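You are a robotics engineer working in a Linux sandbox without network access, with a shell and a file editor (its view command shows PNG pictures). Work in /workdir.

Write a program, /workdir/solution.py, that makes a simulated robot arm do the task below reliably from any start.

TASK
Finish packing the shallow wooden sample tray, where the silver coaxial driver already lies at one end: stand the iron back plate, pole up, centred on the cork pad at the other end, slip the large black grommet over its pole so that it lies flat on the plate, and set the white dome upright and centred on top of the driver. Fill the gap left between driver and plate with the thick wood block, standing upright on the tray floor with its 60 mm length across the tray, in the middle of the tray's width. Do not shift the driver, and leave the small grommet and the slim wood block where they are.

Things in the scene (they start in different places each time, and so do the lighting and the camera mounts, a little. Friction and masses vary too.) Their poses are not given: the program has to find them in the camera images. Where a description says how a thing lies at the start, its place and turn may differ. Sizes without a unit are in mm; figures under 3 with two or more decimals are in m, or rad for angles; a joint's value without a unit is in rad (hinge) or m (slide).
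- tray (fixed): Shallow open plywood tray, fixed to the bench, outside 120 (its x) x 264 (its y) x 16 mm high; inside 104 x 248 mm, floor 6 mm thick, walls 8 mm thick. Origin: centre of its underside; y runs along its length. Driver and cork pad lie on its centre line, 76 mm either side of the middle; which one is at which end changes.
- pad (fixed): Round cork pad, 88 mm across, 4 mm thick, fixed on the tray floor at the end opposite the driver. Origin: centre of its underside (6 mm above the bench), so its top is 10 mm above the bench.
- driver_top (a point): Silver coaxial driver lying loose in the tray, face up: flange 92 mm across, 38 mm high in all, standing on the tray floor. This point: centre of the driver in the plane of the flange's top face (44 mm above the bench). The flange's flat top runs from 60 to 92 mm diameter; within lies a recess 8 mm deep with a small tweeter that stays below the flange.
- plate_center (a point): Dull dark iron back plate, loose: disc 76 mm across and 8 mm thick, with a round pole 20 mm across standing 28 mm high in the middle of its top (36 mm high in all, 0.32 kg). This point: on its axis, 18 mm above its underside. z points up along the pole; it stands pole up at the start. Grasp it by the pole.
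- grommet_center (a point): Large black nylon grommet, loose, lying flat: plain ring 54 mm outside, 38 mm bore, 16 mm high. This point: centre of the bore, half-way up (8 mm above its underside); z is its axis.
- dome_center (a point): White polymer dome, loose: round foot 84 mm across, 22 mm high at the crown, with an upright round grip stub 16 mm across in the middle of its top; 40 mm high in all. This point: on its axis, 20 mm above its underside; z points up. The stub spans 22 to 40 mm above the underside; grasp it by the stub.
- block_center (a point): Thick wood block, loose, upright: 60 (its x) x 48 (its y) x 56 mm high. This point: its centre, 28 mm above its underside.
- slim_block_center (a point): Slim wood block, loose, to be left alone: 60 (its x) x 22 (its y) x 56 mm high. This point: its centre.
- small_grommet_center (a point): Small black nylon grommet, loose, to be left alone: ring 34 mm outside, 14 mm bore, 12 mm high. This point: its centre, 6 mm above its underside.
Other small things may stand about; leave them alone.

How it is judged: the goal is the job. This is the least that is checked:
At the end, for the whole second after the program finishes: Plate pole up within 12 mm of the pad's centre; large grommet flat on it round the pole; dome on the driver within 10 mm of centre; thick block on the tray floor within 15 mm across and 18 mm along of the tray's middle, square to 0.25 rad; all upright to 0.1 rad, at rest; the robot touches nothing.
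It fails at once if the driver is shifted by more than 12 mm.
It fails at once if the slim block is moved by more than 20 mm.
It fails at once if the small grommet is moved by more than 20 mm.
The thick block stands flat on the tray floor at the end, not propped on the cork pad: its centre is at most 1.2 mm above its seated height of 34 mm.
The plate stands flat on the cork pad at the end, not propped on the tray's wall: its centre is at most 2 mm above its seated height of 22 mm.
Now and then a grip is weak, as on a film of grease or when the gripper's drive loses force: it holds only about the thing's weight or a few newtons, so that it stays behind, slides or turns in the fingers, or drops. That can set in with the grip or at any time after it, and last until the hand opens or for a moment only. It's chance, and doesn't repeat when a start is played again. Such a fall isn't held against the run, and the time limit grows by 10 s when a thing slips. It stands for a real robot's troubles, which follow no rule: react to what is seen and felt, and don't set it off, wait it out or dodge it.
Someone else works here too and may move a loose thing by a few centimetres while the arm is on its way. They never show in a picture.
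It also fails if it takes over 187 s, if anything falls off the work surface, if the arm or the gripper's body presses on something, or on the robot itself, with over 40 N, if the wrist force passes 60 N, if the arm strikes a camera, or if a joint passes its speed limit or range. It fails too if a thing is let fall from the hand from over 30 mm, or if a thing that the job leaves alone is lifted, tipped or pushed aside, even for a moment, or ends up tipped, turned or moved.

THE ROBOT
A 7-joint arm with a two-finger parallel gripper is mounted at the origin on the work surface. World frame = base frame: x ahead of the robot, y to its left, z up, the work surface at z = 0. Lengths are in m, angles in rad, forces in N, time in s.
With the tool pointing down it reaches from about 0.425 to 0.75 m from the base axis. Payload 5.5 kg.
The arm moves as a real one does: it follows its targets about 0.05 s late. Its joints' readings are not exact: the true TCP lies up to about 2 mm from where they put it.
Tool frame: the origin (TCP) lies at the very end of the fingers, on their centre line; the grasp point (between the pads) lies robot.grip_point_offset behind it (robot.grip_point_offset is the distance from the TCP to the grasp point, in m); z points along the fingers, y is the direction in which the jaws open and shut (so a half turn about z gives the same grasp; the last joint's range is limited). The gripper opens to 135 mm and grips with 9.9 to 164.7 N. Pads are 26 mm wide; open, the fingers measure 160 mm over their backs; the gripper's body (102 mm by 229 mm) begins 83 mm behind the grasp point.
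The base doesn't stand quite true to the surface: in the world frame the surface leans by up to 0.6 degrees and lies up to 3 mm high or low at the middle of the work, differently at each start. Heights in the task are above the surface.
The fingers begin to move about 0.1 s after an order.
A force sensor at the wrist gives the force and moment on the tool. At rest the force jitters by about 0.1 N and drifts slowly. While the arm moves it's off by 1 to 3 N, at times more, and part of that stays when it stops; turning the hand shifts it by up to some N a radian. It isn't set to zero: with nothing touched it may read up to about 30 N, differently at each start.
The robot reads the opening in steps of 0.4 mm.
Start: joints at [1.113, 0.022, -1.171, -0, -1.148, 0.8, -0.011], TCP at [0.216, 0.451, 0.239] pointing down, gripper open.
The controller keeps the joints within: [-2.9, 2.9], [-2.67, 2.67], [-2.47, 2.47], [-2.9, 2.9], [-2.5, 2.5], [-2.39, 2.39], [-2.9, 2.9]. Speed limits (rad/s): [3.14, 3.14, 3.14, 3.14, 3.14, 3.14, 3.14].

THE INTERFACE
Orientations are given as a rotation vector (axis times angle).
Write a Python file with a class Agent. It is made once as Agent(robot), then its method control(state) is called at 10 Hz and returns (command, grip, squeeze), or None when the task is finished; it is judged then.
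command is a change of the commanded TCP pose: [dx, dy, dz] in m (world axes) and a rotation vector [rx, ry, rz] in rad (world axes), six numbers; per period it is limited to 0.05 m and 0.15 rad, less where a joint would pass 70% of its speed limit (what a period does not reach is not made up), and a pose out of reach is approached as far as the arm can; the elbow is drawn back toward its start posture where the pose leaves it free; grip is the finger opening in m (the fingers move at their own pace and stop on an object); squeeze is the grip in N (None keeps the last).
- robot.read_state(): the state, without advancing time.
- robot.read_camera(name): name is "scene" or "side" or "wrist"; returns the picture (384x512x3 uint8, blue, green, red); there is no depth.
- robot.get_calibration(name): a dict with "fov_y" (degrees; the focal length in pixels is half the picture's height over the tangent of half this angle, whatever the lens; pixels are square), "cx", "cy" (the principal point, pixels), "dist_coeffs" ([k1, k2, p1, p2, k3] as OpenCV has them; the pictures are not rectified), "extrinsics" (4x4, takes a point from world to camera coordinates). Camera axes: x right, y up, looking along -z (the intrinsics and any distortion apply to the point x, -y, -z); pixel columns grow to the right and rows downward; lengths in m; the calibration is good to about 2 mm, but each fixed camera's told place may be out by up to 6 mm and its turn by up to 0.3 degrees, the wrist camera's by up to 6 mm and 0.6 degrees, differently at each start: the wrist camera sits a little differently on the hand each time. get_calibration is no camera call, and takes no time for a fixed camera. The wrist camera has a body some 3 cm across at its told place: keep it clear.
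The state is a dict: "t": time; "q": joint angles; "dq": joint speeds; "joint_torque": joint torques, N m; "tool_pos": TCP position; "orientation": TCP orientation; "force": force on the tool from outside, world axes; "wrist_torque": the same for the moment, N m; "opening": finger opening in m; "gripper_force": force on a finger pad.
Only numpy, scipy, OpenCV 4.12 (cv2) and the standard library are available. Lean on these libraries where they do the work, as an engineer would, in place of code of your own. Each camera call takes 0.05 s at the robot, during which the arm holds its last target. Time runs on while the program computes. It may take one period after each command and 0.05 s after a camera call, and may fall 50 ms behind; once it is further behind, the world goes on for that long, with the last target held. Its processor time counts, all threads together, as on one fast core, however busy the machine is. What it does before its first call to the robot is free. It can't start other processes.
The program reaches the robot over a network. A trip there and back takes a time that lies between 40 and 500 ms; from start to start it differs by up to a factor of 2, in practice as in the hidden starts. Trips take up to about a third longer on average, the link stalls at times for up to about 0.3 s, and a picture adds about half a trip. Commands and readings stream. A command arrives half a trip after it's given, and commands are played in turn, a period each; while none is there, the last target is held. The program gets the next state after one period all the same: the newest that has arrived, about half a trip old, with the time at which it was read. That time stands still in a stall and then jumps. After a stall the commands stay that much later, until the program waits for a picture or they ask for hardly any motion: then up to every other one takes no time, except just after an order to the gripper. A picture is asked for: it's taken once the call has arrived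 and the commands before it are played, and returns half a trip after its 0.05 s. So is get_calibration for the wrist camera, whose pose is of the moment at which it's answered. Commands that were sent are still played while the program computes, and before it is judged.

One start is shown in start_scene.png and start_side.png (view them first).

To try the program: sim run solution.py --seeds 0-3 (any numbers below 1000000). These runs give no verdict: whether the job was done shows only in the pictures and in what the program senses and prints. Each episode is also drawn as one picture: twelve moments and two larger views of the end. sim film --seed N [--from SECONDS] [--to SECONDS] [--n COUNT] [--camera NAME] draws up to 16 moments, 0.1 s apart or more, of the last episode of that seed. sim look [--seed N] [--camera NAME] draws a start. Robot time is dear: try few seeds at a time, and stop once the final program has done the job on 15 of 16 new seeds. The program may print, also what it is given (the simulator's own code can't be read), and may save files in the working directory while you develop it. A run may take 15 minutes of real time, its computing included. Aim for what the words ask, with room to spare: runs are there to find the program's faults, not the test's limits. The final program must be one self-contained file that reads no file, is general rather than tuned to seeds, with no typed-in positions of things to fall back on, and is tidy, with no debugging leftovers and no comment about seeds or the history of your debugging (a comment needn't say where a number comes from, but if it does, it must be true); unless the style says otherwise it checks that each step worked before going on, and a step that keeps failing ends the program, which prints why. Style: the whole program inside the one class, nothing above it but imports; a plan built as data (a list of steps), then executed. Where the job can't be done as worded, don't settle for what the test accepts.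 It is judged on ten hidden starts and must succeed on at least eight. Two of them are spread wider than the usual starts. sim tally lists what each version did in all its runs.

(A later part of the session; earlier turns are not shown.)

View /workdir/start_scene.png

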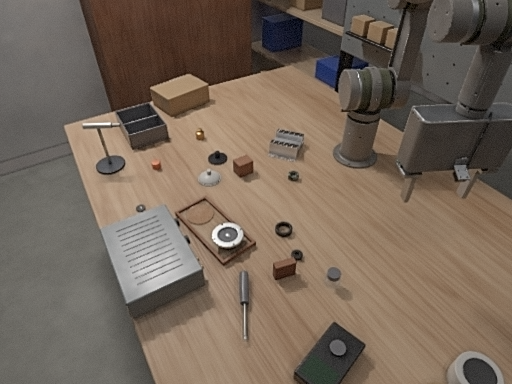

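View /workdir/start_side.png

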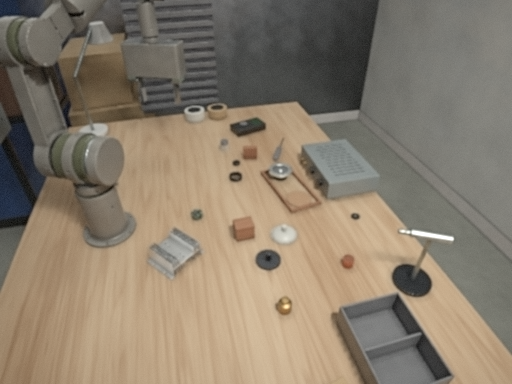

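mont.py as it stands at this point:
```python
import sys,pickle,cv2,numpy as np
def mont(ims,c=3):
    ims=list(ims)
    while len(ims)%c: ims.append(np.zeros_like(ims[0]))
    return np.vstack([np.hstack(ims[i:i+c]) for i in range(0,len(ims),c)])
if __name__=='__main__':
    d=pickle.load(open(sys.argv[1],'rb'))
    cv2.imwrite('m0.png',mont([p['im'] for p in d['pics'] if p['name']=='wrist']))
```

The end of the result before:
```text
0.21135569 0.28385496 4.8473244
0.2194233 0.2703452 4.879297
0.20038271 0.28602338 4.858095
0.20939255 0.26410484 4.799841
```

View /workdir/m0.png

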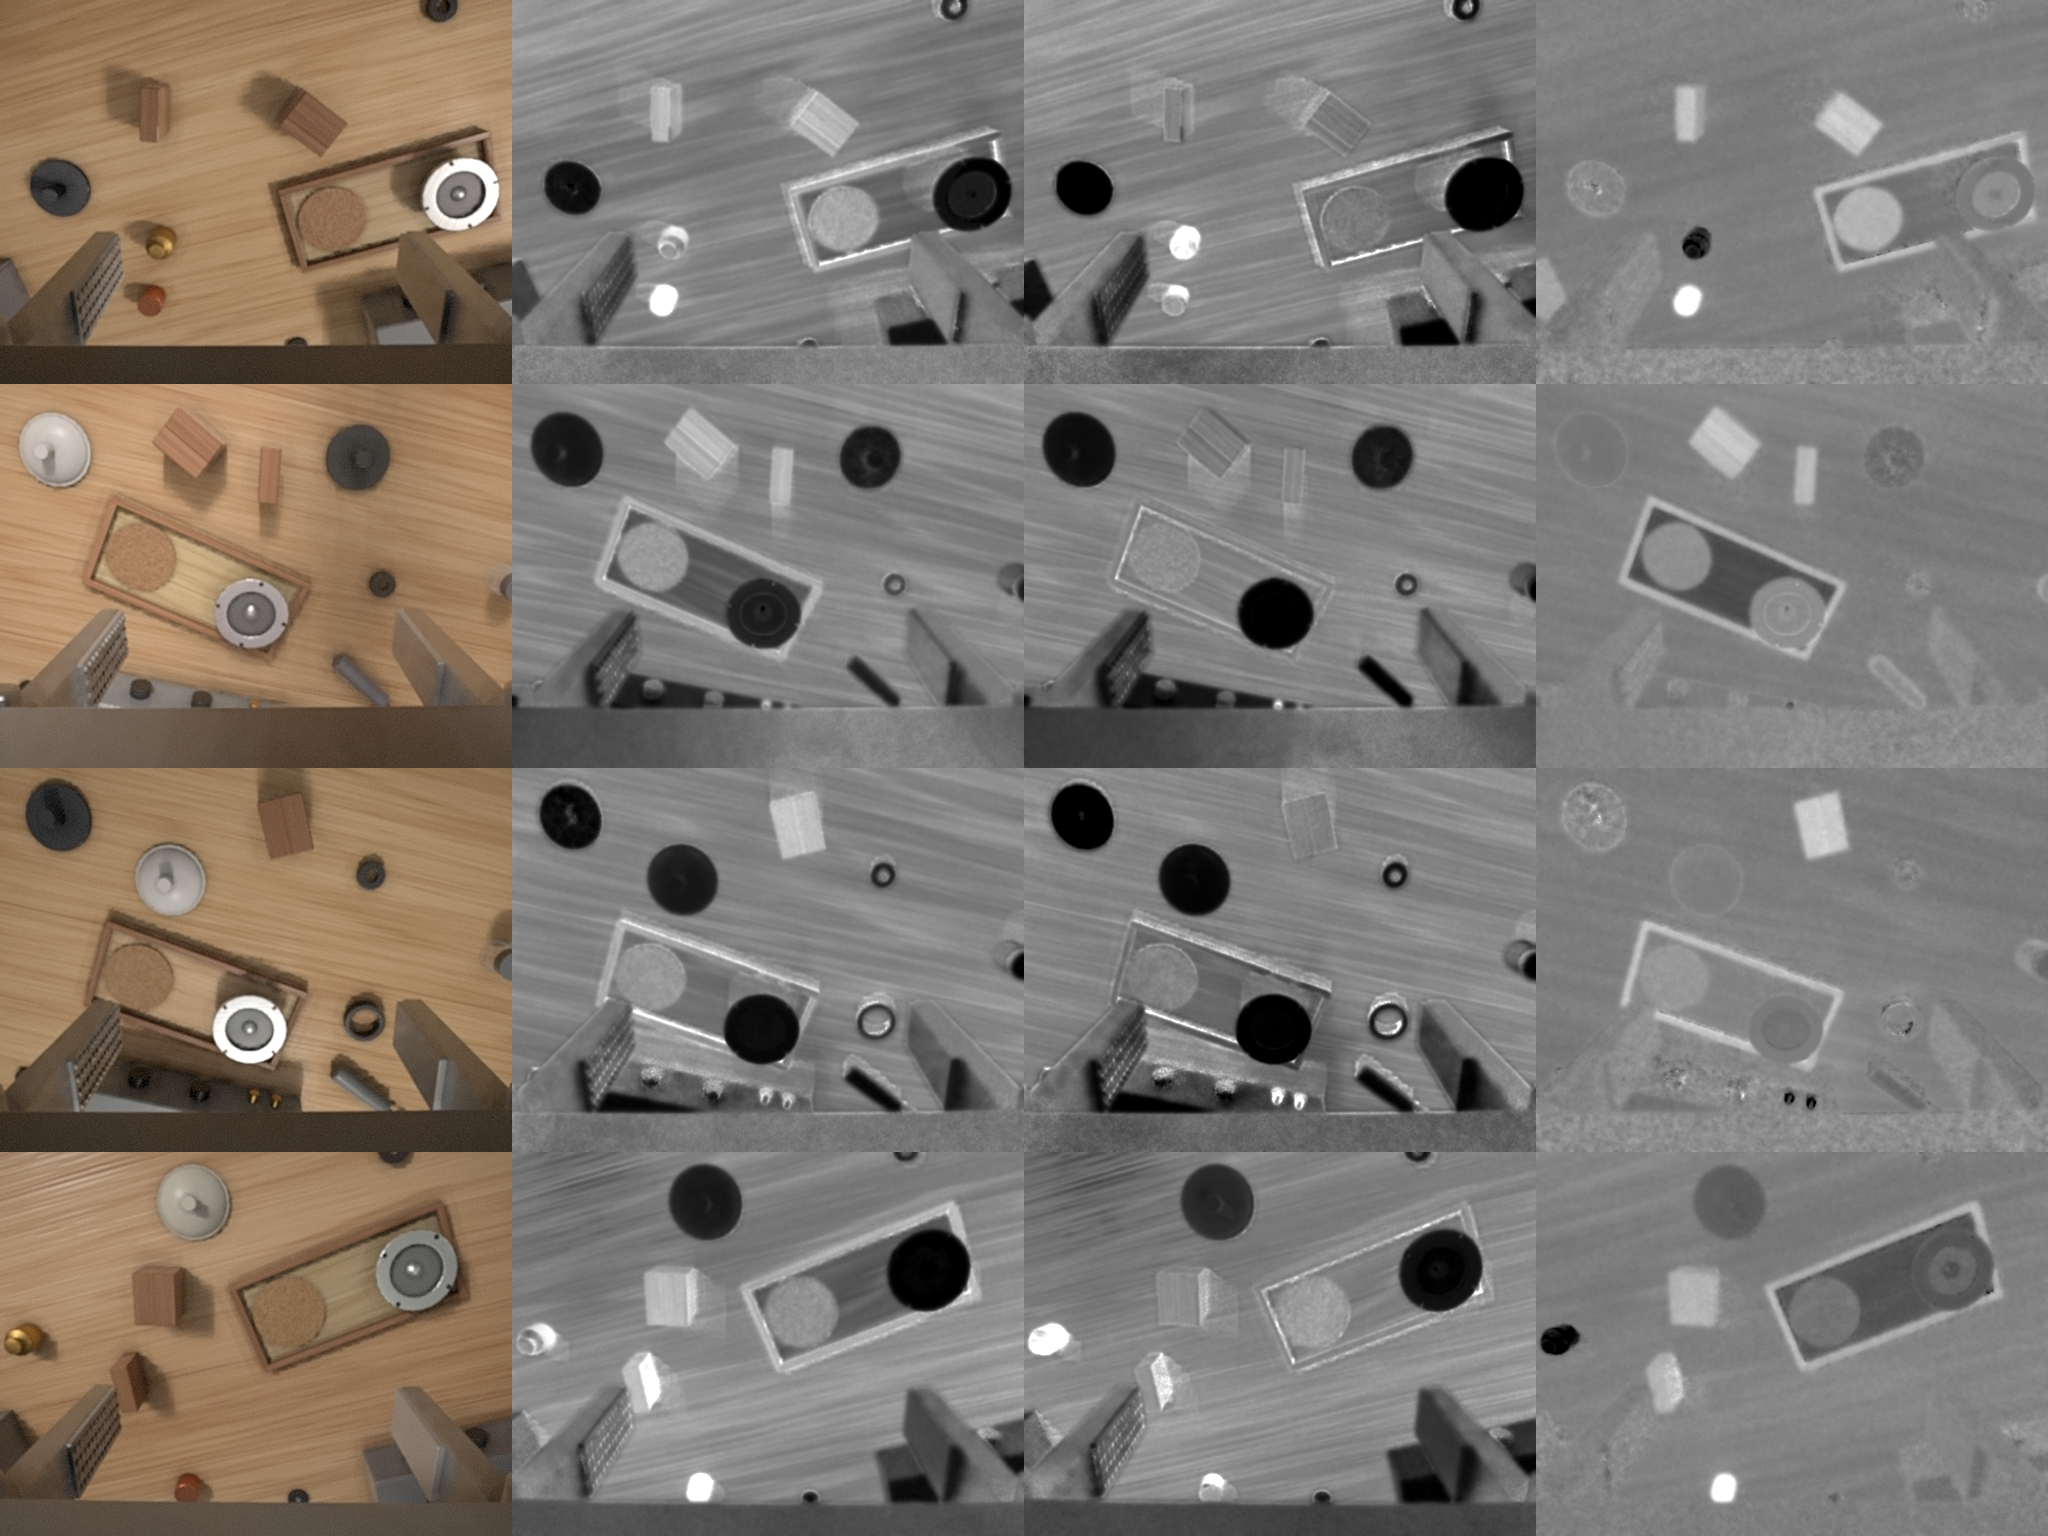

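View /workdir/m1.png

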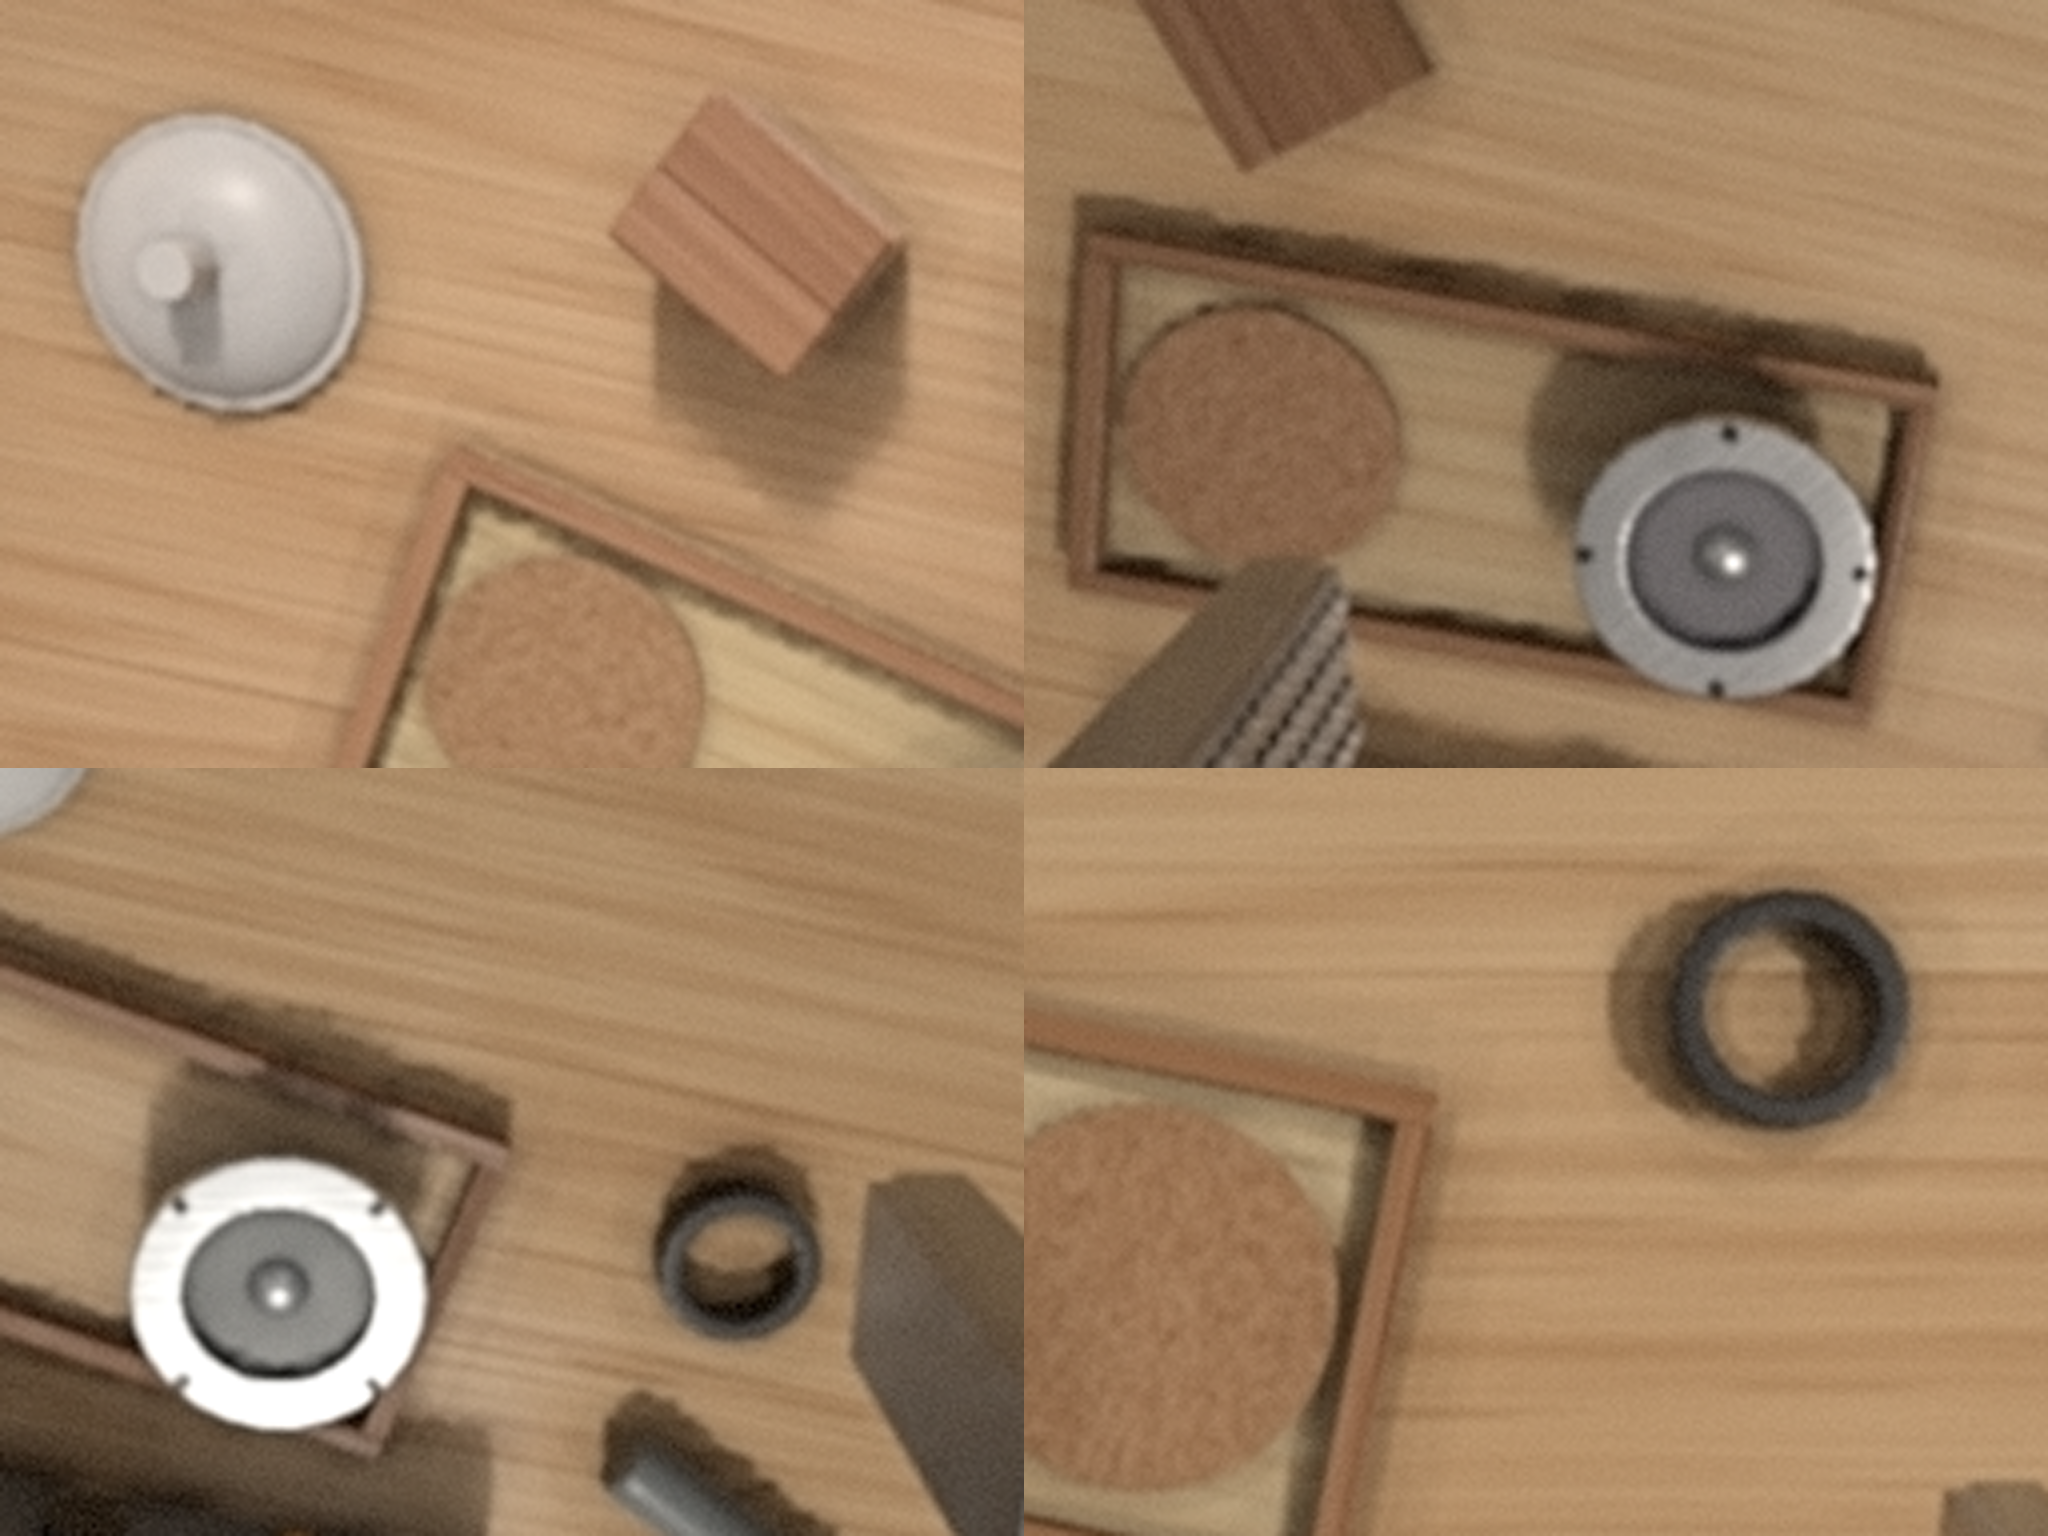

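```bash
cd /workdir; cat > vis.py <<'E'
import cv2
import numpy as np
from types import SimpleNamespace
from scipy.optimize import least_squares
from scipy.spatial.transform import Rotation


class Agent:
    GREY, RED, LIGHT = 0, 1, 2
    WORK_MIDDLE = np.array([0.55, 0.0, 0.0])

    def setup(self, cal, state):
        f = 192 / np.tan(np.radians(cal["fov_y"]) / 2)
        self.K = np.array([[f, 0, cal["cx"]], [0, f, cal["cy"]], [0, 0, 1]])
        self.rectify = cv2.initUndistortRectifyMap(self.K, np.asarray(cal["dist_coeffs"]), None, self.K, (512, 384), cv2.CV_32FC1)
        self.told_mount = np.linalg.inv(self.tool_frame(state)) @ np.linalg.inv(cal["extrinsics"]) @ np.diag([1, -1, -1, 1])
        self.mount = self.told_mount
        self.bench = np.eye(4)
        self.models = self.build_models()

    @staticmethod
    def frame(position, rotation):
        T = np.eye(4)
        T[:3, :3], T[:3, 3] = rotation.as_matrix(), position
        return T

    def tool_frame(self, state):
        return self.frame(state["tool_pos"], Rotation.from_rotvec(state["orientation"]))

    def pose_frame(self, pose):
        return self.frame(pose[:3], Rotation.from_euler("ZYX", pose[3:]))

    @staticmethod
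    def apply(T, points):
        return points @ T[:3, :3].T + T[:3, 3]

    def build_models(self):
        G, R, L = self.GREY, self.RED, self.LIGHT

        def circle(radius, count=40, y=0.0):
            a = np.arange(count) * 2 * np.pi / count
            normals = np.c_[np.cos(a), np.sin(a)]
            return normals * radius + [0, y], normals

        def rectangle(x, y, step):
            points, normals = [], []
            for n, reach, side in (((1, 0), x, y), ((-1, 0), x, y), ((0, 1), y, x), ((0, -1), y, x)):
                for s in np.linspace(-1, 1, int(side / step)) * (side / 2 - 4):
                    points.append(np.multiply(n, reach / 2) + np.abs(n[::-1]) * s)
                    normals.append(n)
            return np.array(points), np.array(normals, float)

        def hole(outline):
            return outline[0], -outline[1]

        def model(contours, core, shade=None, symmetry=None):
            rows = np.vstack([np.c_[p, n, np.tile([lo, hi, ch, sign], (len(p), 1))] for (p, n), lo, hi, ch, sign in contours])
            ring = circle(core[0], 8)[0]
            return SimpleNamespace(xy=rows[:, :2] / 1000, normal=np.c_[rows[:, 2:4], np.zeros(len(rows))], low=rows[:, 4] / 1000,
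                                   high=rows[:, 5] / 1000, channel=rows[:, 6].astype(int), sign=rows[:, 7],
                                   core=np.c_[ring, np.full(8, core[1])] / 1000, shade=shade, symmetry=symmetry)

        return {
            "plate": model([(circle(38), 0, 8, G, 1)], (26, 8), -1),
            "grommet": model([(circle(27), 0, 16, G, 1), (hole(circle(19, 24)), 0, 16, G, 1)], (23, 16), -1),
            "small grommet": model([(circle(17, 24), 0, 12, G, 1), (hole(circle(7, 8)), 0, 12, G, 1)], (12, 12), -1),
            "dome": model([(circle(42), 0, 3, G, 1)], (28, 12), 1),
            "driver": model([(circle(46), 35, 38, G, 1), (hole(circle(30, 24)), 38, 38, L, 1)], (38, 38)),
            "block": model([(rectangle(60, 48, 5), 0, 56, R, 1)], (16, 56), symmetry=np.pi),
            "slim block": model([(rectangle(60, 22, 5), 0, 56, R, 1)], (5, 56), symmetry=np.pi),
            "tray": model([(rectangle(120, 264, 12), 16, 16, R, 1), (hole(rectangle(104, 248, 12)), 16, 16, R, 1),
                           (circle(44, 24, 76), 10, 10, R, 1)], (0, 0), symmetry=2 * np.pi),
        }

    def make_view(self, picture, state):
        picture = cv2.remap(picture, *self.rectify, cv2.INTER_LINEAR)
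        blue, green, red = cv2.split(np.log(cv2.GaussianBlur(picture.astype(np.float32), (0, 0), 0.8) + 4))
        warm, yellow = red - green, green - blue
        w0, y0, l0 = (np.median(c[:230:3, ::3]) for c in (warm, yellow, green))
        channels = np.dstack([1 - (warm + yellow) / (w0 + y0), (warm - yellow * w0 / y0) / 0.1, (green - l0) / 0.4])
        hidden = np.zeros(warm.shape, np.uint8)
        to_pixels = self.K @ np.linalg.inv(self.mount)[:3]
        gap = state["opening"] / 2
        boxes = [((-0.016, 0.016), (s * (gap - 0.002), s * (gap + 0.016)), (0.003, -0.095)) for s in (-1, 1)]
        boxes += [((-0.03, 0.03), (s * (gap - 0.002), s * (gap + 0.03)), (-0.07, -0.095)) for s in (-1, 1)]
        boxes.append(((0.0, 0.0), (-0.115, 0.115), (-0.093, -0.095)))
        for box in boxes:
            corners = np.array(np.meshgrid(*box)).reshape(3, -1).T
            cv2.fillConvexPoly(hidden, cv2.convexHull(self.project(to_pixels, corners).astype(np.int32)), 1)
        hidden[325:] = 1
        channels[hidden > 0] = np.nan
        return SimpleNamespace(channels=channels.astype(np.float32), tool=self.tool_frame(state), picture=picture)

    def camera(self, view):
        T = np.linalg.inv(self.bench) @ view.tool @ self.mount
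        return self.K @ np.linalg.inv(T)[:3], T[:3, 3]

    @staticmethod
    def project(P, points):
        h = points @ P[:, :3].T + P[:, 3]
        return h[..., :2] / h[..., 2:]

    @staticmethod
    def sample(view, pixels):
        flat = pixels.reshape(-1, 2).astype(np.float32)
        padded = np.resize(flat, (len(flat) // 1024 + 1, 1024, 2))
        values = cv2.remap(view.channels, padded, None, cv2.INTER_LINEAR, borderValue=(np.nan,) * 3)
        return values.reshape(-1, 3)[:len(flat)].reshape(pixels.shape[:-1] + (3,))

    def contrast(self, view, model, pixels):
        """Channel of each contour point along axis -2"""
        values = self.sample(view, pixels)
        return values[..., np.arange(len(model.xy)), model.channel]

    def search(self, view, name, level=0.0, centre=None, radius=0.4, count=3):
        model = self.models[name]
        P, eye = self.camera(view)
        centre = eye[:2] if centre is None else centre
        axis = np.arange(-radius, radius, 0.004)
        spots = np.array(np.meshgrid(axis + centre[0], axis + centre[1], [level])).reshape(3, -1).T
        core = self.sample(view, self.project(P, spots + [0, 0, model.core[0, 2]]))
        spots = spots[np.isfinite(core[:, 0])]
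        core = self.sample(view, self.project(P, spots[:, None] + model.core))[..., model.channel[0]]
        spots = spots[(core > 0.35).sum(1) >= 6]
        yaws = np.arange(0, model.symmetry, np.pi / 12) if model.symmetry else [0.0]
        poses = np.array([[*s, yaw, 0, 0] for yaw in yaws for s in spots]).reshape(-1, 6)
        return self.best_poses(view, name, poses, count)

    def best_poses(self, view, name, poses, count):
        if not len(poses):
            return []
        model = self.models[name]
        P, eye = self.camera(view)
        turn = Rotation.from_euler("z", poses[:, 3]).as_matrix().transpose(0, 2, 1)
        normals = model.normal @ turn
        points = np.c_[model.xy, model.high] @ turn + poses[:, None, :3]
        facing = ((eye - points) * normals).sum(-1) > 0
        points[..., 2] -= facing * (model.high - model.low)
        step = self.contrast(view, model, self.project(P, points - 0.004 * normals)) - self.contrast(view, model, self.project(P, points + 0.004 * normals))
        score = np.nan_to_num(np.clip(step * model.sign, -0.2, 0.6), nan=0.15).mean(1)
        found = []
        while len(found) < count and score.max() > 0.2:
            found.append(poses[score.argmax()])
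            score[np.linalg.norm(poses[:, :2] - found[-1][:2], axis=1) < 0.025] = 0
        return found

    def outline(self, model, pose, P, eye):
        T = self.pose_frame(pose)
        local_eye = self.apply(np.linalg.inv(T), eye)
        facing = ((local_eye[:2] - model.xy) * model.normal[:, :2]).sum(1) > 0
        local = np.c_[model.xy, np.where(facing, model.low, model.high)]
        pixels = self.project(P, self.apply(T, local))
        along = self.project(P, self.apply(T, local + 0.001 * np.cross([0, 0, 1], model.normal))) - pixels
        outward = np.c_[-along[:, 1], along[:, 0]] / np.linalg.norm(along, axis=1)[:, None]
        return local, pixels, outward

    def fit(self, view, name, pose, spread=None, reaches=(7, 4, 3)):
        model = self.models[name]
        P, eye = self.camera(view)
        spread = np.array([0.02, 0.02, 0, 0.3 if model.symmetry else 0, 0, 0] if spread is None else spread)
        free = spread > 0
        start = np.array(pose, float)
        x = np.zeros(free.sum() + 1)

        def moved(x):
            pose = start.copy()
            pose[free] += x[:-1] * spread[free]
            return pose

        for reach in reaches:
            local, pixels, outward = self.outline(model, moved(x), P, eye)
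            offsets = np.arange(-reach - 1.5, reach + 1.6, 0.5)
            profile = self.contrast(view, model, pixels + offsets[:, None, None] * outward)
            fall = profile[:-6] - profile[6:]
            fall = np.where(model.sign == 0, np.abs(fall), fall * model.sign)
            seen = np.isfinite(fall).all(0)
            fall = np.nan_to_num(fall)
            peak = np.maximum(fall - 0.75 * fall.max(0), 0) * (np.abs(offsets[3:-3, None] - offsets[3:-3][fall.argmax(0)]) < 2)
            edge = offsets[3:-3] @ peak / (peak.sum(0) + 1e-9)
            used = seen & (fall.max(0) > 0.15)
            if used.sum() < 10:
                return SimpleNamespace(pose=start, score=0.0, seen=seen.mean(), swell=0.0)
            target = (pixels + edge[:, None] * outward)[used]

            def misfit(x):
                now = self.project(P, self.apply(self.pose_frame(moved(x)), local[used]))
                return np.r_[((target - now) * outward[used]).sum(1) - x[-1], x[:-1] * 0.5, x[-1] * 1.0]

            solved = least_squares(misfit, x, loss="cauchy", f_scale=reach / 4, max_nfev=8, xtol=1e-3, ftol=1e-3)
            x = solved.x
        errors = solved.fun[:used.sum()]
        score = np.exp(-0.5 * (errors / 1.2) ** 2).sum() / seen.sum()
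        core = self.sample(view, self.project(P, self.apply(self.pose_frame(moved(x)), model.core)))
        core = np.nanmedian(core, 0) if np.isfinite(core).any() else np.zeros(3)
        return SimpleNamespace(pose=moved(x), score=score, seen=seen.mean(), swell=x[-1], core=core, target=target)
E
cat > t1.py <<'E'
from mont import *; from vis import Agent; import time,sys
np.set_printoptions(precision=3,suppress=True,linewidth=150)
def draw(A,v,im,name,f,col=(0,255,0)):
    P,eye=A.camera(v); _,px,o=A.outline(A.models[name],f.pose,P,eye)
    for p in px: cv2.circle(im,tuple((p*16).astype(int)),12,col,-1,cv2.LINE_AA,4)
out=[]
if __name__=='__main__':
  for i in map(int,sys.argv[1:]):
    d=pickle.load(open(f'data/s_{i}.pkl','rb')); A=Agent(); A.setup(d['cal']['wrist'],d['st0'])
    for j,p in enumerate(d['pics'][:4]):
        t=time.time(); v=A.make_view(p['im'],p['st']); im=v.picture.copy(); im[np.isnan(v.channels[...,0])]//=2
        for name in A.models:
            if name=='tray': continue
            for pose in A.search(v,name,0.006 if name=='driver' else 0):
                f=A.fit(v,name,pose)
                if f.score>0.45: print(i,j,name.ljust(14),f.pose[:4],'sc %.2f seen %.2f swell %.1f'%(f.score,f.seen,f.swell),f.core)
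                if f.score>0.7: draw(A,v,im,name,f)
        print('t',time.time()-t); out.append(im)
  cv2.imwrite('m0.png',mont(out,4))
E
OMP_NUM_THREADS=1 python3 t1.py 2 3 4 8
```

View /workdir/m0.png

```text
2 0 grommet        [0.468 0.093 0.    0.   ] sc 0.80 seen 1.00 swell -2.7 [ 0.442  0.206 -2.811]
2 0 small grommet  [0.535 0.399 0.    0.   ] sc 0.71 seen 1.00 swell -0.2 [ 0.837  0.149 -0.424]
2 0 block          [0.428 0.241 0.    0.446] sc 0.46 seen 1.00 swell -1.3 [-0.133  0.787 -0.765]
2 0 slim block     [0.433 0.23  0.    0.421] sc 0.88 seen 1.00 swell -0.7 [-0.334  0.796 -0.748]
2 0 slim block     [0.455 0.239 0.    0.355] sc 0.46 seen 1.00 swell -0.8 [-0.315  0.74  -0.686]
2 0 slim block     [0.41  0.221 0.    0.39 ] sc 0.45 seen 1.00 swell -0.2 [-0.299  0.82  -0.751]
t 0.13780903816223145
2 1 plate          [0.621 0.292 0.    0.   ] sc 0.96 seen 0.78 swell -2.0 [ 1.031  0.31  -1.423]
2 1 grommet        [0.469 0.092 0.    0.   ] sc 0.69 seen 1.00 swell -1.8 [ 0.483  0.231 -2.44 ]
2 1 grommet        [0.62  0.288 0.    0.   ] sc 0.48 seen 1.00 swell 2.8 [ 1.028  0.311 -1.491]
2 1 small grommet  [0.53  0.415 0.    0.   ] sc 0.71 seen 1.00 swell 0.1 [0.832 0.129 0.411]
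2 1 small grommet  [0.717 0.268 0.    0.   ] sc 0.48 seen 0.84 swell -2.7 [ 0.678  0.25  -0.731]
2 1 dome           [0.623 0.293 0.    0.   ] sc 0.97 seen 0.75 swell -3.2 [ 1.026  0.333 -1.512]
2 1 block          [ 0.515 -0.014  0.     2.941] sc 0.50 seen 1.00 swell -0.8 [-0.225  0.524 -0.589]
2 1 block          [ 0.534 -0.029  0.     1.347] sc 0.46 seen 1.00 swell 2.4 [-0.212  0.527 -0.536]
2 1 slim block     [0.435 0.23  0.    0.381] sc 0.94 seen 1.00 swell -1.1 [-0.252  0.879 -0.587]
2 1 slim block     [ 0.521 -0.005  0.     2.953] sc 0.55 seen 1.00 swell 2.2 [-0.225  0.544 -0.574]
t 0.22732305526733398
2 2 plate          [ 0.334 -0.267  0.     0.   ] sc 0.99 seen 0.70 swell 2.3 [0.799 0.144 0.286]
2 2 grommet        [0.471 0.093 0.    0.   ] sc 0.90 seen 1.00 swell -2.3 [ 0.553  0.197 -1.048]
2 2 small grommet  [ 0.356 -0.167  0.     0.   ] sc 0.76 seen 1.00 swell -2.5 [ 0.667  0.157 -2.141]
2 2 dome           [ 0.334 -0.268  0.     0.   ] sc 0.99 seen 0.70 swell -0.2 [0.793 0.136 0.345]
2 2 dome           [ 0.512 -0.214  0.     0.   ] sc 0.62 seen 1.00 swell 2.9 [ 0.86   0.125 -0.874]
2 2 dome           [ 0.517 -0.209  0.     0.   ] sc 0.60 seen 1.00 swell 3.0 [ 0.858  0.14  -1.038]
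2 2 driver         [ 0.506 -0.202  0.006  0.   ] sc 0.88 seen 1.00 swell 0.1 [ 0.89   0.082 -0.064]
2 2 block          [ 0.502 -0.381  0.     0.162] sc 0.85 seen 1.00 swell -1.1 [-0.44   0.759 -1.111]
2 2 slim block     [ 0.501 -0.37   0.     0.185] sc 0.55 seen 1.00 swell -0.6 [-0.471  0.759 -1.103]
t 0.273068904876709
2 3 plate          [ 0.333 -0.27   0.     0.   ] sc 1.00 seen 1.00 swell 2.7 [0.802 0.139 0.455]
2 3 small grommet  [ 0.357 -0.168  0.     0.   ] sc 0.79 seen 0.84 swell -2.5 [ 0.686  0.207 -1.911]
2 3 dome           [ 0.333 -0.27   0.     0.   ] sc 0.99 seen 1.00 swell 0.2 [0.794 0.134 0.435]
2 3 dome           [ 0.523 -0.203  0.     0.   ] sc 0.62 seen 1.00 swell 3.0 [ 0.861  0.123 -0.89 ]
2 3 dome           [ 0.524 -0.197  0.     0.   ] sc 0.65 seen 1.00 swell 3.0 [ 0.859  0.121 -0.805]
2 3 driver         [ 0.506 -0.205  0.006  0.   ] sc 0.90 seen 1.00 swell 0.1 [0.891 0.072 0.076]
2 3 block          [ 0.502 -0.384  0.     0.17 ] sc 0.80 seen 1.00 swell -0.7 [-0.374  0.783 -0.739]
2 3 slim block     [ 0.502 -0.369  0.     0.165] sc 0.59 seen 1.00 swell -2.2 [-0.407  0.816 -0.829]
2 3 slim block     [ 0.506 -0.399  0.     0.188] sc 0.60 seen 1.00 swell -1.9 [-0.37   0.755 -0.751]
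2 3 slim block     [ 0.485 -0.08   0.     1.365] sc 0.54 seen 0.69 swell 0.0 [-0.156  0.58  -0.522]
t 0.19669294357299805
3 0 plate          [0.441 0.263 0.    0.   ] sc 1.00 seen 1.00 swell 2.7 [ 0.768 -0.184  0.429]
3 0 grommet        [0.482 0.413 0.    0.   ] sc 0.88 seen 1.00 swell -2.0 [ 0.538  0.159 -0.679]
3 0 small grommet  [0.408 0.115 0.    0.   ] sc 0.85 seen 0.91 swell -2.7 [ 0.666  0.167 -2.671]
3 0 dome           [0.442 0.263 0.    0.   ] sc 0.99 seen 1.00 swell 0.4 [ 0.761 -0.2    0.443]
t 0.10266232490539551
3 1 plate          [0.439 0.262 0.    0.   ] sc 0.99 seen 1.00 swell 2.6 [ 0.761 -0.175  0.485]
3 1 small grommet  [0.406 0.114 0.    0.   ] sc 0.80 seen 1.00 swell -2.3 [ 0.689  0.157 -2.19 ]
3 1 small grommet  [0.685 0.251 0.    0.   ] sc 0.51 seen 1.00 swell -2.4 [ 0.733  0.469 -0.493]
3 1 dome           [0.44  0.263 0.    0.   ] sc 0.99 seen 1.00 swell 0.3 [ 0.758 -0.189  0.491]
3 1 dome           [0.64 0.1  0.   0.  ] sc 0.60 seen 1.00 swell 3.0 [ 0.892  0.436 -0.622]
3 1 dome           [0.638 0.095 0.    0.   ] sc 0.52 seen 1.00 swell 3.0 [ 0.881  0.43  -0.893]
3 1 driver         [0.621 0.097 0.006 0.   ] sc 0.87 seen 1.00 swell 0.2 [0.882 0.048 0.335]
3 1 block          [ 0.495 -0.059  0.     0.718] sc 0.77 seen 1.00 swell -1.5 [-0.277  1.043 -1.139]
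3 1 block          [ 0.613 -0.05   0.     1.792] sc 0.56 seen 0.79 swell 0.2 [-0.167  0.715 -0.627]
3 1 block          [ 0.607 -0.07   0.     0.048] sc 0.59 seen 0.95 swell 2.1 [-0.144  0.75  -0.661]
3 1 slim block     [ 0.503 -0.063  0.     0.71 ] sc 0.65 seen 1.00 swell 2.1 [-0.282  1.049 -1.189]
3 1 slim block     [ 0.606 -0.065  0.     1.83 ] sc 0.46 seen 1.00 swell 2.0 [-0.173  0.735 -0.659]
t 0.283156156539917
3 2 plate          [ 0.506 -0.385  0.     0.   ] sc 0.95 seen 1.00 swell -2.5 [ 0.957  0.193 -1.749]
3 2 grommet        [ 0.503 -0.383  0.     0.   ] sc 0.53 seen 1.00 swell 2.8 [ 0.963  0.231 -1.866]
3 2 dome           [ 0.507 -0.385  0.     0.   ] sc 0.69 seen 1.00 swell -2.9 [ 0.954  0.228 -1.753]
3 2 driver         [0.619 0.097 0.006 0.   ] sc 0.96 seen 0.94 swell 0.4 [0.933 0.019 1.614]
3 2 block          [ 0.494 -0.058  0.     0.707] sc 0.91 seen 1.00 swell -1.5 [-0.14   1.064 -0.885]
3 2 block          [ 0.62  -0.059  0.     1.022] sc 0.56 seen 1.00 swell 2.2 [-0.091  0.735 -0.417]
3 2 block          [ 0.603 -0.087  0.     0.042] sc 0.54 seen 1.00 swell 0.5 [-0.063  0.677 -0.545]
3 2 slim block     [ 0.44  -0.23   0.     2.829] sc 0.81 seen 1.00 swell -1.3 [-0.201  0.974 -0.935]
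3 2 slim block     [ 0.502 -0.068  0.     0.706] sc 0.60 seen 1.00 swell -1.2 [-0.162  0.981 -0.826]
t 0.2684195041656494
3 3 plate          [ 0.504 -0.384  0.     0.   ] sc 0.97 seen 1.00 swell -2.5 [ 0.963  0.189 -2.338]
3 3 grommet        [ 0.501 -0.384  0.     0.   ] sc 0.53 seen 1.00 swell 2.8 [ 0.969  0.146 -2.325]
3 3 dome           [ 0.507 -0.386  0.     0.   ] sc 0.72 seen 1.00 swell -3.0 [ 0.948  0.223 -2.397]
3 3 slim block     [ 0.439 -0.229  0.     2.827] sc 0.88 seen 1.00 swell -1.2 [-0.046  0.999 -0.732]
t 0.13495278358459473
4 0 plate          [0.402 0.219 0.    0.   ] sc 0.98 seen 1.00 swell -2.1 [ 0.931 -0.204 -2.039]
4 0 plate          [0.636 0.137 0.    0.   ] sc 0.72 seen 0.57 swell 3.1 [ 0.908  0.52  -0.813]
4 0 small grommet  [0.518 0.46  0.    0.   ] sc 0.70 seen 1.00 swell 0.2 [ 0.853  0.486 -0.37 ]
4 0 small grommet  [0.546 0.298 0.    0.   ] sc 0.89 seen 1.00 swell -2.7 [ 0.479  0.291 -2.382]
4 0 dome           [0.405 0.217 0.    0.   ] sc 0.90 seen 1.00 swell -2.8 [ 0.92  -0.166 -2.075]
4 0 block          [0.62  0.165 0.    1.352] sc 0.56 seen 0.62 swell 0.2 [ 0.857  0.504 -0.634]
4 0 block          [0.595 0.176 0.    2.942] sc 0.62 seen 0.90 swell 0.5 [ 0.826  0.497 -0.772]
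4 0 block          [0.579 0.149 0.    1.368] sc 0.46 seen 0.71 swell -2.4 [ 0.868  0.534 -0.29 ]
4 0 slim block     [0.444 0.121 0.    0.173] sc 0.87 seen 1.00 swell -1.5 [-0.155  0.92  -0.619]
4 0 slim block     [0.609 0.156 0.    0.812] sc 0.53 seen 0.69 swell 1.4 [ 0.939  0.523 -0.965]
4 0 slim block     [0.595 0.193 0.    2.952] sc 0.52 seen 1.00 swell -2.2 [-0.179  0.653 -1.917]
t 0.18752312660217285
4 1 plate          [0.401 0.218 0.    0.   ] sc 0.97 seen 1.00 swell -2.2 [ 0.78  -0.038 -1.925]
4 1 plate          [ 0.476 -0.13   0.     0.   ] sc 0.98 seen 1.00 swell 2.6 [0.825 0.125 0.741]
4 1 small grommet  [0.671 0.286 0.    0.   ] sc 0.48 seen 1.00 swell -2.1 [ 0.668  0.54  -0.987]
4 1 dome           [ 0.477 -0.131  0.     0.   ] sc 0.99 seen 1.00 swell 0.4 [0.813 0.131 0.725]
4 1 dome           [0.4   0.217 0.    0.   ] sc 0.74 seen 1.00 swell -2.9 [ 0.78  -0.033 -1.853]
4 1 dome           [0.628 0.143 0.    0.   ] sc 0.62 seen 1.00 swell 3.0 [ 0.861  0.5   -0.616]
4 1 driver         [0.609 0.139 0.006 0.   ] sc 0.93 seen 1.00 swell -0.1 [0.834 0.51  0.256]
4 1 block          [0.43  0.027 0.    1.099] sc 0.89 seen 1.00 swell -0.8 [-0.148  0.97  -0.256]
4 1 block          [0.62  0.155 0.    2.949] sc 0.58 seen 1.00 swell 2.6 [ 0.847  0.501 -0.241]
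4 1 slim block     [0.442 0.12  0.    0.174] sc 0.93 seen 1.00 swell -0.9 [-0.181  0.834 -0.381]
4 1 slim block     [0.418 0.033 0.    1.089] sc 0.56 seen 1.00 swell -1.0 [-0.137  1.001 -0.204]
4 1 slim block     [0.624 0.169 0.    2.939] sc 0.55 seen 1.00 swell 1.8 [0.835 0.517 0.277]
t 0.2383430004119873
4 2 plate          [ 0.473 -0.13   0.     0.   ] sc 1.00 seen 1.00 swell 2.8 [0.812 0.141 0.696]
4 2 plate          [0.624 0.154 0.    0.   ] sc 0.68 seen 0.65 swell 3.0 [ 0.864  0.533 -1.575]
4 2 grommet        [ 0.544 -0.243  0.     0.   ] sc 0.81 seen 1.00 swell -2.3 [ 0.421  0.315 -1.677]
4 2 dome           [ 0.473 -0.13   0.     0.   ] sc 1.00 seen 1.00 swell 0.5 [0.803 0.164 0.664]
4 2 dome           [0.623 0.157 0.    0.   ] sc 0.85 seen 0.65 swell 2.9 [ 0.877  0.558 -1.202]
4 2 block          [0.427 0.027 0.    1.117] sc 0.85 seen 1.00 swell -0.7 [-0.232  0.98  -0.712]
4 2 block          [0.617 0.136 0.    2.917] sc 0.61 seen 0.69 swell 1.2 [ 0.853  0.527 -1.11 ]
4 2 block          [0.441 0.105 0.    0.165] sc 0.46 seen 1.00 swell -0.3 [-0.436  0.645 -1.684]
4 2 slim block     [0.436 0.12  0.    0.144] sc 0.76 seen 1.00 swell -2.1 [-0.252  0.921 -1.234]
4 2 slim block     [0.414 0.033 0.    1.103] sc 0.55 seen 1.00 swell -1.0 [-0.228  0.944 -0.692]
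4 2 slim block     [ 0.615  0.123  0.    -0.132] sc 0.47 seen 1.00 swell 1.2 [ 0.893  0.445 -1.283]
t 0.2105550765991211
4 3 plate          [ 0.47  -0.129  0.     0.   ] sc 0.99 seen 1.00 swell 2.6 [0.81  0.131 0.551]
4 3 grommet        [ 0.542 -0.241  0.     0.   ] sc 0.85 seen 1.00 swell -2.5 [ 0.261  0.233 -1.869]
4 3 dome           [ 0.471 -0.128  0.     0.   ] sc 0.99 seen 1.00 swell 0.3 [0.803 0.15  0.508]
t 0.08095574378967285
8 0 plate          [0.365 0.254 0.    0.   ] sc 0.98 seen 1.00 swell -2.3 [ 0.992  0.053 -2.321]
8 0 grommet        [0.546 0.299 0.    0.   ] sc 0.84 seen 1.00 swell -2.4 [ 0.448  0.145 -1.992]
8 0 small grommet  [0.477 0.477 0.    0.   ] sc 0.72 seen 1.00 swell 0.5 [ 0.958 -0.038 -0.55 ]
8 0 dome           [0.368 0.252 0.    0.   ] sc 0.68 seen 1.00 swell -3.0 [ 0.996  0.015 -2.362]
t 0.08871316909790039
8 1 plate          [0.365 0.254 0.    0.   ] sc 0.96 seen 1.00 swell -2.4 [ 1.     0.038 -2.53 ]
8 1 grommet        [0.546 0.3   0.    0.   ] sc 0.87 seen 0.91 swell -2.5 [ 0.331  0.192 -2.448]
8 1 small grommet  [0.382 0.062 0.    0.   ] sc 0.75 seen 1.00 swell -2.3 [ 0.71   0.074 -2.036]
8 1 small grommet  [0.668 0.258 0.    0.   ] sc 0.55 seen 1.00 swell -2.5 [ 0.806  0.118 -0.774]
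8 1 dome           [0.367 0.254 0.    0.   ] sc 0.62 seen 1.00 swell -3.3 [ 0.995 -0.039 -2.434]
8 1 dome           [0.526 0.057 0.    0.   ] sc 0.50 seen 1.00 swell 3.1 [ 0.943 -0.224 -0.477]
8 1 dome           [0.523 0.051 0.    0.   ] sc 0.55 seen 1.00 swell 3.0 [ 0.942 -0.175 -0.914]
8 1 driver         [0.516 0.057 0.006 0.   ] sc 0.89 seen 1.00 swell 0.3 [ 0.925 -0.33   0.841]
8 1 slim block     [0.491 0.106 0.    0.269] sc 0.48 seen 1.00 swell -2.9 [-0.305  0.376 -1.784]
t 0.1615591049194336
8 2 plate          [ 0.385 -0.172  0.     0.   ] sc 1.00 seen 1.00 swell 2.7 [ 0.737 -0.31   0.472]
8 2 dome           [ 0.385 -0.172  0.     0.   ] sc 0.99 seen 1.00 swell 0.3 [ 0.728 -0.309  0.458]
8 2 dome           [0.528 0.069 0.    0.   ] sc 0.46 seen 1.00 swell 3.9 [ 0.955 -0.169 -0.722]
8 2 driver         [0.516 0.057 0.006 0.   ] sc 0.91 seen 1.00 swell 0.2 [ 0.921 -0.373  0.209]
8 2 block          [ 0.476 -0.237  0.     2.818] sc 0.83 seen 1.00 swell -1.4 [-0.251  0.745 -0.674]
8 2 slim block     [ 0.472 -0.249  0.     2.837] sc 0.60 seen 1.00 swell -1.3 [-0.24   0.751 -0.653]
8 2 slim block     [ 0.48  -0.225  0.     2.797] sc 0.50 seen 1.00 swell -1.4 [-0.233  0.75  -0.642]
t 0.15933966636657715
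8 3 plate          [ 0.385 -0.173  0.     0.   ] sc 1.00 seen 0.93 swell 2.7 [ 0.714 -0.309  0.204]
8 3 dome           [ 0.386 -0.172  0.     0.   ] sc 0.99 seen 0.85 swell 0.3 [ 0.717 -0.327  0.167]
8 3 block          [ 0.477 -0.236  0.     2.857] sc 0.80 seen 1.00 swell -0.5 [-0.35   0.737 -1.09 ]
8 3 slim block     [ 0.577 -0.307  0.    -0.138] sc 0.86 seen 0.53 swell 0.1 [-0.35   0.754 -1.116]
8 3 slim block     [ 0.472 -0.25   0.     2.847] sc 0.62 seen 1.00 swell -1.7 [-0.318  0.689 -0.998]
8 3 slim block     [ 0.48  -0.223  0.     2.857] sc 0.50 seen 1.00 swell -1.1 [-0.317  0.733 -1.041]
t 0.12318897247314453
```

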